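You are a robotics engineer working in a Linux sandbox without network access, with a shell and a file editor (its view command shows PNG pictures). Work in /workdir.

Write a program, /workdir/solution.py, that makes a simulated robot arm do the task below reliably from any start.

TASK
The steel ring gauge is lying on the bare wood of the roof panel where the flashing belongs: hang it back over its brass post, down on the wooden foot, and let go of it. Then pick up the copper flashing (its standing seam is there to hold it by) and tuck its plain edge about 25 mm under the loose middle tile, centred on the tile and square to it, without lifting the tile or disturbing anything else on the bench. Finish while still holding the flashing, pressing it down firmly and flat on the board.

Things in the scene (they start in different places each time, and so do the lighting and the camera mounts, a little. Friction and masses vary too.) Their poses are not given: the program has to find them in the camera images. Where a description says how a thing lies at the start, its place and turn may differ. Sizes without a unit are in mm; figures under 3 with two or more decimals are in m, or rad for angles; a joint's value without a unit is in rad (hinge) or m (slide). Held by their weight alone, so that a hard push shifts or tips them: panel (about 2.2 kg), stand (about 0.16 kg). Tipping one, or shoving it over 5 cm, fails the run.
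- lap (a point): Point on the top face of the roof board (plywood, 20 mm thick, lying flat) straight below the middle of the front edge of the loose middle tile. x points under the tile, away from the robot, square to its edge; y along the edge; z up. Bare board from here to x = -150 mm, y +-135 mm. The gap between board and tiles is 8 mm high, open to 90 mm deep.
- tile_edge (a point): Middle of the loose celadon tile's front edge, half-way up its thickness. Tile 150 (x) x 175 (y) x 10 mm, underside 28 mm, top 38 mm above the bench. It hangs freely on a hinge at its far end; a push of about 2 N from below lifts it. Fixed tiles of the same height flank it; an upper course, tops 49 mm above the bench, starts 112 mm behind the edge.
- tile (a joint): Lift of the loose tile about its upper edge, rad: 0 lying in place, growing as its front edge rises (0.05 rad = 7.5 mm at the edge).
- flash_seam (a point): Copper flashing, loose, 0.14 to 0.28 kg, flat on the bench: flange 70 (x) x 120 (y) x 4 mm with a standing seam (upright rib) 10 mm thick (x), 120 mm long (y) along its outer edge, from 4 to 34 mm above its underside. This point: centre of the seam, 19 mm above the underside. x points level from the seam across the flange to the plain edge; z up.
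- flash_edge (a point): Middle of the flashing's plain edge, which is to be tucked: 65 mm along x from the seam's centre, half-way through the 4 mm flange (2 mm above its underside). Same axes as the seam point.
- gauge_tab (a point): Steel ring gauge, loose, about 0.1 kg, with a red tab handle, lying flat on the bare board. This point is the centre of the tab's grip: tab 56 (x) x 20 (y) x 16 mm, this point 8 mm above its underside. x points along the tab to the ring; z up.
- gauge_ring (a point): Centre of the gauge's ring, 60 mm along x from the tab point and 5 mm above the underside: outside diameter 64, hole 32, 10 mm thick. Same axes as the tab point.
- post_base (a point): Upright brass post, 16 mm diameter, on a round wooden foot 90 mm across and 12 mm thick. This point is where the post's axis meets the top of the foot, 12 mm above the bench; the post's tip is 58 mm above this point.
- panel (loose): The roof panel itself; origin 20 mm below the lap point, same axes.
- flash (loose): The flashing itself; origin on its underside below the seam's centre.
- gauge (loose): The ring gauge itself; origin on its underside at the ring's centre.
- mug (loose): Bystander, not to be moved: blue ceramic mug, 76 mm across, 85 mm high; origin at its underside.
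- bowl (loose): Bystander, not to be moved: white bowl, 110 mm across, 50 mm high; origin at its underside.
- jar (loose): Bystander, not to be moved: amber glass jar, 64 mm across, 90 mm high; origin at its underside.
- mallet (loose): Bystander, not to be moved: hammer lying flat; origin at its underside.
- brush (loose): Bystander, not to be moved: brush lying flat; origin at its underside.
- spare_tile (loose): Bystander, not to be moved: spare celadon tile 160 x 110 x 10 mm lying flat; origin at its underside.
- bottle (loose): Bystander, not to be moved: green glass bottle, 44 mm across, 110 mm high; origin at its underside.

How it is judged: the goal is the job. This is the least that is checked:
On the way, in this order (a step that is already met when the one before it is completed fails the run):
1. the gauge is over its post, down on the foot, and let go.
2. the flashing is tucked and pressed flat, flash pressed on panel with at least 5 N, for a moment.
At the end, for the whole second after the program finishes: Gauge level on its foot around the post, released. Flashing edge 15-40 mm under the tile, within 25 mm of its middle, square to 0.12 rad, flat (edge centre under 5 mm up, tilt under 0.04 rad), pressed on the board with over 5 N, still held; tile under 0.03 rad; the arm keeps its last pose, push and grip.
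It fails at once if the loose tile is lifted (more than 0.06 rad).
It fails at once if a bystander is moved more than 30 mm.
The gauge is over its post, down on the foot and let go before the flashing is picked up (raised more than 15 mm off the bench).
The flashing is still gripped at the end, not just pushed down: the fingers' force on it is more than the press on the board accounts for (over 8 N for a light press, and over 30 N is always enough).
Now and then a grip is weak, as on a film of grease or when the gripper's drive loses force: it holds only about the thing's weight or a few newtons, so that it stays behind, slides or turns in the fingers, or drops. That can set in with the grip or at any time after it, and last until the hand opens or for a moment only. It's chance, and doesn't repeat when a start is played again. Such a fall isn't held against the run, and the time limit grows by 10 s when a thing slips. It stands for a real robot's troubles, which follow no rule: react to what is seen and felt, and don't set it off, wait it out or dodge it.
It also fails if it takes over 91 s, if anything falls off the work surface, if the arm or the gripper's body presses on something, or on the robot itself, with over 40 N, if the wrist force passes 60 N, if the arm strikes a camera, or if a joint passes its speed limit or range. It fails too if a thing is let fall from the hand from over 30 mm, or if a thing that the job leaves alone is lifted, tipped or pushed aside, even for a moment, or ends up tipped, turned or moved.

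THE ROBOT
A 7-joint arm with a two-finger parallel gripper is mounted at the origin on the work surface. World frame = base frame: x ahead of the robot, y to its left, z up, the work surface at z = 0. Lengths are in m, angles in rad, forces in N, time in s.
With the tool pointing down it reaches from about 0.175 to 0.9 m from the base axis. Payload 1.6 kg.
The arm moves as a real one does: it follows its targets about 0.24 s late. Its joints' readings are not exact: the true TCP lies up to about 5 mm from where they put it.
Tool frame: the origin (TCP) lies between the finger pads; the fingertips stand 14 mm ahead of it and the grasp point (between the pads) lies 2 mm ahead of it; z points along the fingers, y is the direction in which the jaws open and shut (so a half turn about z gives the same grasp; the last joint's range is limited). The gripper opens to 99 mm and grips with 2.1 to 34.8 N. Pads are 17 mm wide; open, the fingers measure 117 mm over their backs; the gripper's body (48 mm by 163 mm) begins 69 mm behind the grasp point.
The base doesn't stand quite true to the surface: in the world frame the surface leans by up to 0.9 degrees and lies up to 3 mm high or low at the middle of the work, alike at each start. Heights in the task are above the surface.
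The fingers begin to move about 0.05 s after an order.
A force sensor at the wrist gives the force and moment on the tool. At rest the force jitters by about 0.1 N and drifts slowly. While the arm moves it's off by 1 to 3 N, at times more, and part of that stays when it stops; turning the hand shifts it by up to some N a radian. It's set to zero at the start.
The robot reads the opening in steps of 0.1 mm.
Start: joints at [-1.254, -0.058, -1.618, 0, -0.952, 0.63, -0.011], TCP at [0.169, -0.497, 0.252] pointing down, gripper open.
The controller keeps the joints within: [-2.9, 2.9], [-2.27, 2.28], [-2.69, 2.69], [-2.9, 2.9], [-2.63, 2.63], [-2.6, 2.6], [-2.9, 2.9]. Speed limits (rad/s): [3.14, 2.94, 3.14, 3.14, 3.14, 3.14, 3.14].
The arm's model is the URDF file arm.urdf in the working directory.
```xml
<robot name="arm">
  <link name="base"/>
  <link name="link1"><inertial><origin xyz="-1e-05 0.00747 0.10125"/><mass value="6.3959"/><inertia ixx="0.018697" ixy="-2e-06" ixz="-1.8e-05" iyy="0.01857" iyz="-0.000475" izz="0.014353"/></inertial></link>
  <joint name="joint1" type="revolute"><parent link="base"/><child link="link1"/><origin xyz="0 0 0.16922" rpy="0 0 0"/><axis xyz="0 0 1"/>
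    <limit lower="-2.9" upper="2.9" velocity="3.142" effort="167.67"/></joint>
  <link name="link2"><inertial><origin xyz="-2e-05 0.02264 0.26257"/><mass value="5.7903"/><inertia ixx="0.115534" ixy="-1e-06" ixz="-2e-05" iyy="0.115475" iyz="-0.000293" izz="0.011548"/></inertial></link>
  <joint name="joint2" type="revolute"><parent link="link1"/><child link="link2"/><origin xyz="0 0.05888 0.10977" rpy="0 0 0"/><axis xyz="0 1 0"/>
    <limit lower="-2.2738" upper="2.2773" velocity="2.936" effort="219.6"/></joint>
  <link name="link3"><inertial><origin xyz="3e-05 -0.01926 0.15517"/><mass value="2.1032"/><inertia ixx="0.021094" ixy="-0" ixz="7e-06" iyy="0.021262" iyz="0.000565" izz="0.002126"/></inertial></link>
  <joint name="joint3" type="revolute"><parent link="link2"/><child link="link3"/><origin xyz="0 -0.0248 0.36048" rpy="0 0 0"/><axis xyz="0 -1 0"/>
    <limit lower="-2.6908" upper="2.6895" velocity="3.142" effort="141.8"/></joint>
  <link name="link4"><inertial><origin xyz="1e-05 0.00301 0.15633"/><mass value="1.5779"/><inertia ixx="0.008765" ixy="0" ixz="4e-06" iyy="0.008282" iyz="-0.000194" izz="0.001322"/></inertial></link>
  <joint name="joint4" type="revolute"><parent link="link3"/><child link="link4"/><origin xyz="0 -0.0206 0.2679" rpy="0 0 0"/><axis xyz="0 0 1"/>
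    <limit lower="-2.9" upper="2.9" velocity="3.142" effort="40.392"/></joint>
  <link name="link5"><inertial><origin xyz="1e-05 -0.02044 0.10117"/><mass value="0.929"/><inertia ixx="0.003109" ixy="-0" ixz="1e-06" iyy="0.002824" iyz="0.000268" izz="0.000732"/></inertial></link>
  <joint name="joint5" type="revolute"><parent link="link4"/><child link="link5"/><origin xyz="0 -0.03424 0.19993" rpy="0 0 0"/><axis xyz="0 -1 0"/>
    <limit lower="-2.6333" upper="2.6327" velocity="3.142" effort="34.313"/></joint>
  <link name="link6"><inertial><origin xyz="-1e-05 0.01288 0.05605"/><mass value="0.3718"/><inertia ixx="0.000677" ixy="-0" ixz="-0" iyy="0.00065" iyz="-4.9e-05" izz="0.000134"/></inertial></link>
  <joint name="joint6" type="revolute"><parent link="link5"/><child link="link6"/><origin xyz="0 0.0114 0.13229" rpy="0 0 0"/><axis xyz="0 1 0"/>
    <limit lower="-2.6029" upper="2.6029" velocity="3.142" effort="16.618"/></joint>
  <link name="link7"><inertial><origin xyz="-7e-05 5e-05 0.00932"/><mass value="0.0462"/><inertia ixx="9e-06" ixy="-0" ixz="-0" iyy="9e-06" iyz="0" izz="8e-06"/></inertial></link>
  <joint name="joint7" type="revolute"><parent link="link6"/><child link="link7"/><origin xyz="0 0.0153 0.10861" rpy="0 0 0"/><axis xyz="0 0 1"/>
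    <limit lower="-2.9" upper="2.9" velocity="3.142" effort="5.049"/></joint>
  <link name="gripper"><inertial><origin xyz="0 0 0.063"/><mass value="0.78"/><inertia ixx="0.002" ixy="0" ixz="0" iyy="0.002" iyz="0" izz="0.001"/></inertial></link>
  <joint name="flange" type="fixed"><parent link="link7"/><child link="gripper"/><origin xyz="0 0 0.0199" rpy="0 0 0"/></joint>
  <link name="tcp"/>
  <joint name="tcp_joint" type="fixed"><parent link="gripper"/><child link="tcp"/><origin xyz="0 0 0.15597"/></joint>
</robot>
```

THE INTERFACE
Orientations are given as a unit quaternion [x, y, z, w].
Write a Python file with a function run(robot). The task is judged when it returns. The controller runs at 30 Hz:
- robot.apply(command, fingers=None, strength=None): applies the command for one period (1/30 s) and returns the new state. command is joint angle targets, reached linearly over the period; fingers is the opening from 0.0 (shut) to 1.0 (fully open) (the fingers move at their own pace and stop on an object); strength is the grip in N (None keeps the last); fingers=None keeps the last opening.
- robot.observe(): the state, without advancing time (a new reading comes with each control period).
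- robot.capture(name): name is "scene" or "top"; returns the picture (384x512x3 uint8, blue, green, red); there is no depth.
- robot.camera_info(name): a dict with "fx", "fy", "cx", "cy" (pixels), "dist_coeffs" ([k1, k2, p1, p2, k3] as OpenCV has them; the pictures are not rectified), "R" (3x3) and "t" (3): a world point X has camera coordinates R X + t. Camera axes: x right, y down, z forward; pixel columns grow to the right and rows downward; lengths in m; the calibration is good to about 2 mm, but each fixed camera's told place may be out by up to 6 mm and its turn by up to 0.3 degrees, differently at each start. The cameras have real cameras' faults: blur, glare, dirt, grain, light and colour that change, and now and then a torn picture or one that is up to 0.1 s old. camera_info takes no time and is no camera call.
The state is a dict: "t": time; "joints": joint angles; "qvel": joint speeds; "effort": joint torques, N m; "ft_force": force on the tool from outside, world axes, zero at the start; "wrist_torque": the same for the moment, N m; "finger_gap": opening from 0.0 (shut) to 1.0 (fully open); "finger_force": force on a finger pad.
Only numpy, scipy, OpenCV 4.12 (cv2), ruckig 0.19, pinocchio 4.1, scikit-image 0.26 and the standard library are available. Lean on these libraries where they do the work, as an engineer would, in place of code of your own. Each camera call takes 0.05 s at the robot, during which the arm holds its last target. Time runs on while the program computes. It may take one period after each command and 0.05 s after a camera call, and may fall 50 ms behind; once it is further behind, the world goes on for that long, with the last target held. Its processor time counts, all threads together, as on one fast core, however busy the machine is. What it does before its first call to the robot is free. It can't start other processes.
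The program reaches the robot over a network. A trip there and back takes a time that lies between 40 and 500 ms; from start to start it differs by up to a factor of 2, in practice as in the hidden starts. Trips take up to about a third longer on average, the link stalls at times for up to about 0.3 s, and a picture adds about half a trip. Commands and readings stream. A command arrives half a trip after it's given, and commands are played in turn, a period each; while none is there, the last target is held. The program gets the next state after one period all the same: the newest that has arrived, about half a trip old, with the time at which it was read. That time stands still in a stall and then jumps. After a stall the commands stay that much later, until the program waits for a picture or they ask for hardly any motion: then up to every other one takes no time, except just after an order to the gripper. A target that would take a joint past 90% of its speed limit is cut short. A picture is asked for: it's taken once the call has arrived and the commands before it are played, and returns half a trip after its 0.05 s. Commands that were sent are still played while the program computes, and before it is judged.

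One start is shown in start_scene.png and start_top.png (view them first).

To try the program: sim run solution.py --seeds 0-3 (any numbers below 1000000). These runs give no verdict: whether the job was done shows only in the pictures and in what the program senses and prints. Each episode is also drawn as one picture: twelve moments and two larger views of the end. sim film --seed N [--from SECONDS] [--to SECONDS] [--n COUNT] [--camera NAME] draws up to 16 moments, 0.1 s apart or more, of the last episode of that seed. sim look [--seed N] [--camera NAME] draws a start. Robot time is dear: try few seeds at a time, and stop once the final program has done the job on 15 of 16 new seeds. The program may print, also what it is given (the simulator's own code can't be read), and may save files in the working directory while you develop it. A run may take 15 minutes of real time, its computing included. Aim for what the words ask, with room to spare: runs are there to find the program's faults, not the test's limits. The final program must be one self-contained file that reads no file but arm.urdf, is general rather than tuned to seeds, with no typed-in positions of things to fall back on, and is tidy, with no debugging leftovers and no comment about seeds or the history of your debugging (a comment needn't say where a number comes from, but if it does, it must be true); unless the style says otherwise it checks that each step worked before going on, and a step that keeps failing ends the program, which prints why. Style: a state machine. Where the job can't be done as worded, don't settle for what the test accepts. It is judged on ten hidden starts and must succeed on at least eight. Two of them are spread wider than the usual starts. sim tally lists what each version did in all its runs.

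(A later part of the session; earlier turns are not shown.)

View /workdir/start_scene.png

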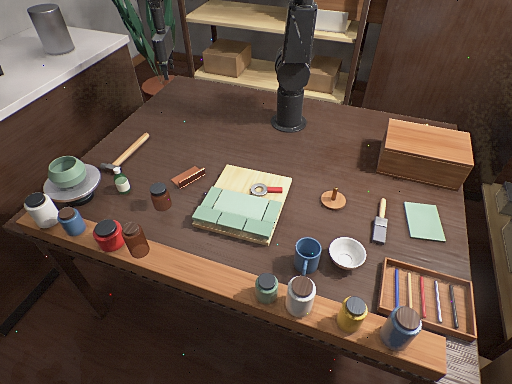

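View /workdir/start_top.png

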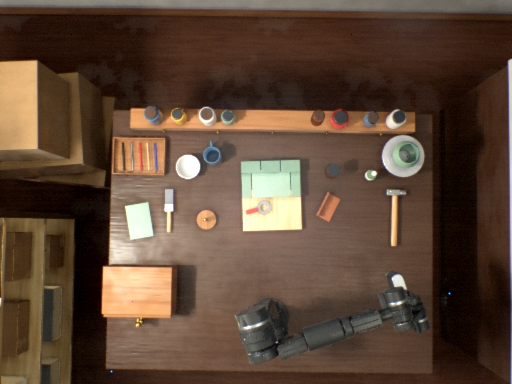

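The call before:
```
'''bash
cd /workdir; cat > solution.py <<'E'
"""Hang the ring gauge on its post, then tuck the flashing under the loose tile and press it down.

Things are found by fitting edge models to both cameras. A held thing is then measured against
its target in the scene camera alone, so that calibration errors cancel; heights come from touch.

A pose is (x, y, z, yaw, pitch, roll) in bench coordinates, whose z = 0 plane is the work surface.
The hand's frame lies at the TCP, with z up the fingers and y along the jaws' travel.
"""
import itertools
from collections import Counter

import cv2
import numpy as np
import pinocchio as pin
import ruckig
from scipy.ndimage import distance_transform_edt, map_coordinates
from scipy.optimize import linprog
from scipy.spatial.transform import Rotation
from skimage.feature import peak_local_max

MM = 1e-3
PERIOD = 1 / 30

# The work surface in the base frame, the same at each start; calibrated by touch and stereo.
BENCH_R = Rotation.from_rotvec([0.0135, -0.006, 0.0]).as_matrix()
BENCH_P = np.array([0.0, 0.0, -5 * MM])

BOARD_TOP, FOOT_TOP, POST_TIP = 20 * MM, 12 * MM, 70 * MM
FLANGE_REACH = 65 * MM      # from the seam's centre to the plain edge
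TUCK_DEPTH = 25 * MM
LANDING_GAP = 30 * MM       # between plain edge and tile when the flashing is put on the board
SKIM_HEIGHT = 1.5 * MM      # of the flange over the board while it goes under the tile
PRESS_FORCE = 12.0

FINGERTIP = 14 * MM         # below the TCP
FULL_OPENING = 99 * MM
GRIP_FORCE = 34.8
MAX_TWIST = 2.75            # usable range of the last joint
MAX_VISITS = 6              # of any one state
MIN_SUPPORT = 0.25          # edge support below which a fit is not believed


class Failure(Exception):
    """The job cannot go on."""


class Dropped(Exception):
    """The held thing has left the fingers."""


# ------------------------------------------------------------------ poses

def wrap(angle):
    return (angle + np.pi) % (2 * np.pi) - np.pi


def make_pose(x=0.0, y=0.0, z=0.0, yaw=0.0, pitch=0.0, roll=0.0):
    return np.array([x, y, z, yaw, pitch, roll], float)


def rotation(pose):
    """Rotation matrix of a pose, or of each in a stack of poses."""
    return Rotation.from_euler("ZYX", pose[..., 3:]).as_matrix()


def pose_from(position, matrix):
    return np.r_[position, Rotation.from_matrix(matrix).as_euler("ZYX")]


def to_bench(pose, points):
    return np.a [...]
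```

View /workdir/dev/v.png

```text
 bowl 0.74/0.21 mug 0.51/0.32 stan 0.59/0.15 bott 0.45/0.20 jar 0.35/0.15 gaug 0.53/0.23 flas 0.51/0.36 stan 0.53/0.00 | 0 None 1.93 [ 0.512 -0.335  4.647]
 bowl 0.73/0.28 mug 0.51/0.32 stan 0.62/0.20 bott 0.47/0.22 jar 0.35/0.18 gaug 0.55/0.23 flas 0.54/0.37 stan 0.60/0.00 | 1 None 1.82 [ 0.549 -0.308  0.164]
 bowl 0.66/0.25 mug 0.56/0.34 stan 0.63/0.17 bott 0.44/0.29 jar 0.32/0.19 gaug 0.51/0.22 flas 0.48/0.36 stan 0.59/0.00 | 2 None 1.81 [0.593 0.307 2.029]
 bowl 0.75/0.23 mug 0.60/0.32 stan 0.56/0.18 bott 0.44/0.25 jar 0.36/0.13 gaug 0.58/0.22 flas 0.55/0.35 stan 0.55/0.00 | 3 None 1.84 [ 0.5   -0.2    4.483]
 bowl 0.68/0.25 mug 0.51/0.33 stan 0.53/0.18 bott 0.50/0.22 jar 0.38/0.22 gaug 0.58/0.27 flas 0.54/0.36 stan 0.49/0.00 | 4 None 1.91 [0.553 0.454 4.941]
 bowl 0.74/0.25 mug 0.54/0.26 stan 0.52/0.22 bott 0.44/0.21 jar 0.40/0.19 gaug 0.56/0.23 flas 0.55/0.37 stan 0.47/0.00 | 5 None 1.89 [ 0.504  0.373 -0.295]
 bowl 0.72/0.26 mug 0.51/0.34 stan 0.63/0.17 bott 0.43/0.21 jar 0.36/0.15 gaug 0.52/0.22 flas 0.50/0.36 stan 0.60/0.00 | 6 None 1.88 [ 0.454 -0.184 -1.898]
 bowl 0.75/0.27 mug 0.57/0.29 stan 0.56/0.17 bott 0.47/0.26 jar 0.43/0.17 gaug 0.53/0.25 flas 0.47/0.34 stan 0.50/0.00 | 7 None 1.93 [0.568 0.315 2.094]
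 bowl 0.75/0.23 mug 0.57/0.29 stan 0.62/0.22 bott 0.50/0.25 jar 0.37/0.24 gaug 0.55/0.21 flas 0.51/0.35 stan 0.61/0.00 | 8 None 2.0 [ 0.445 -0.402 -0.654]
 bowl 0.67/0.23 mug 0.60/0.32 stan 0.64/0.18 bott 0.43/0.25 jar 0.34/0.16 gaug 0.47/0.22 flas 0.56/0.43 stan 0.62/0.00 | 9 None 1.91 [ 0.39  -0.425  1.08 ]
 bowl 0.76/0.25 mug 0.56/0.31 stan 0.66/0.18 bott 0.48/0.23 jar 0.38/0.17 gaug 0.53/0.27 flas 0.50/0.36 stan 0.64/0.00 | 10 None 1.95 [ 0.61  -0.335 -2.365]
 bowl 0.65/0.20 mug 0.53/0.25 stan 0.61/0.18 bott 0.46/0.21 jar 0.36/0.15 gaug 0.47/0.20 flas 0.46/0.31 stan 0.64/0.00 | 11 None 1.82 [ 0.426 -0.381 -0.295]
 bowl 0.72/0.23 mug 0.55/0.32 stan 0.58/0.20 bott 0.42/0.23 jar 0.33/0.16 gaug 0.50/0.26 flas 0.53/0.45 stan 0.54/0.00 | 12 None 1.9 [ 0.557 -0.312  0.818]
 bowl 0.72/0.25 mug 0.53/0.27 stan 0.54/0.19 bott 0.47/0.24 jar 0.45/0.18 gaug 0.52/0.20 flas 0.59/0.43 stan 0.55/0.00 | 13 None 1.88 [0.573 0.258 1.08 ]
 bowl 0.73/0.27 mug 0.54/0.30 stan 0.61/0.21 bott 0.47/0.22 jar 0.41/0.17 gaug 0.57/0.19 flas 0.35/0.31 stan 0.58/0.00 | 14 None 1.83 [ 0.597 -0.387  2.094]
 bowl 0.74/0.19 mug 0.55/0.32 stan 0.58/0.19 bott 0.49/0.27 jar 0.39/0.19 gaug 0.58/0.21 flas 0.51/0.39 stan 0.49/0.00 | 15 None 1.77 [0.366 0.342 0.211]
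```

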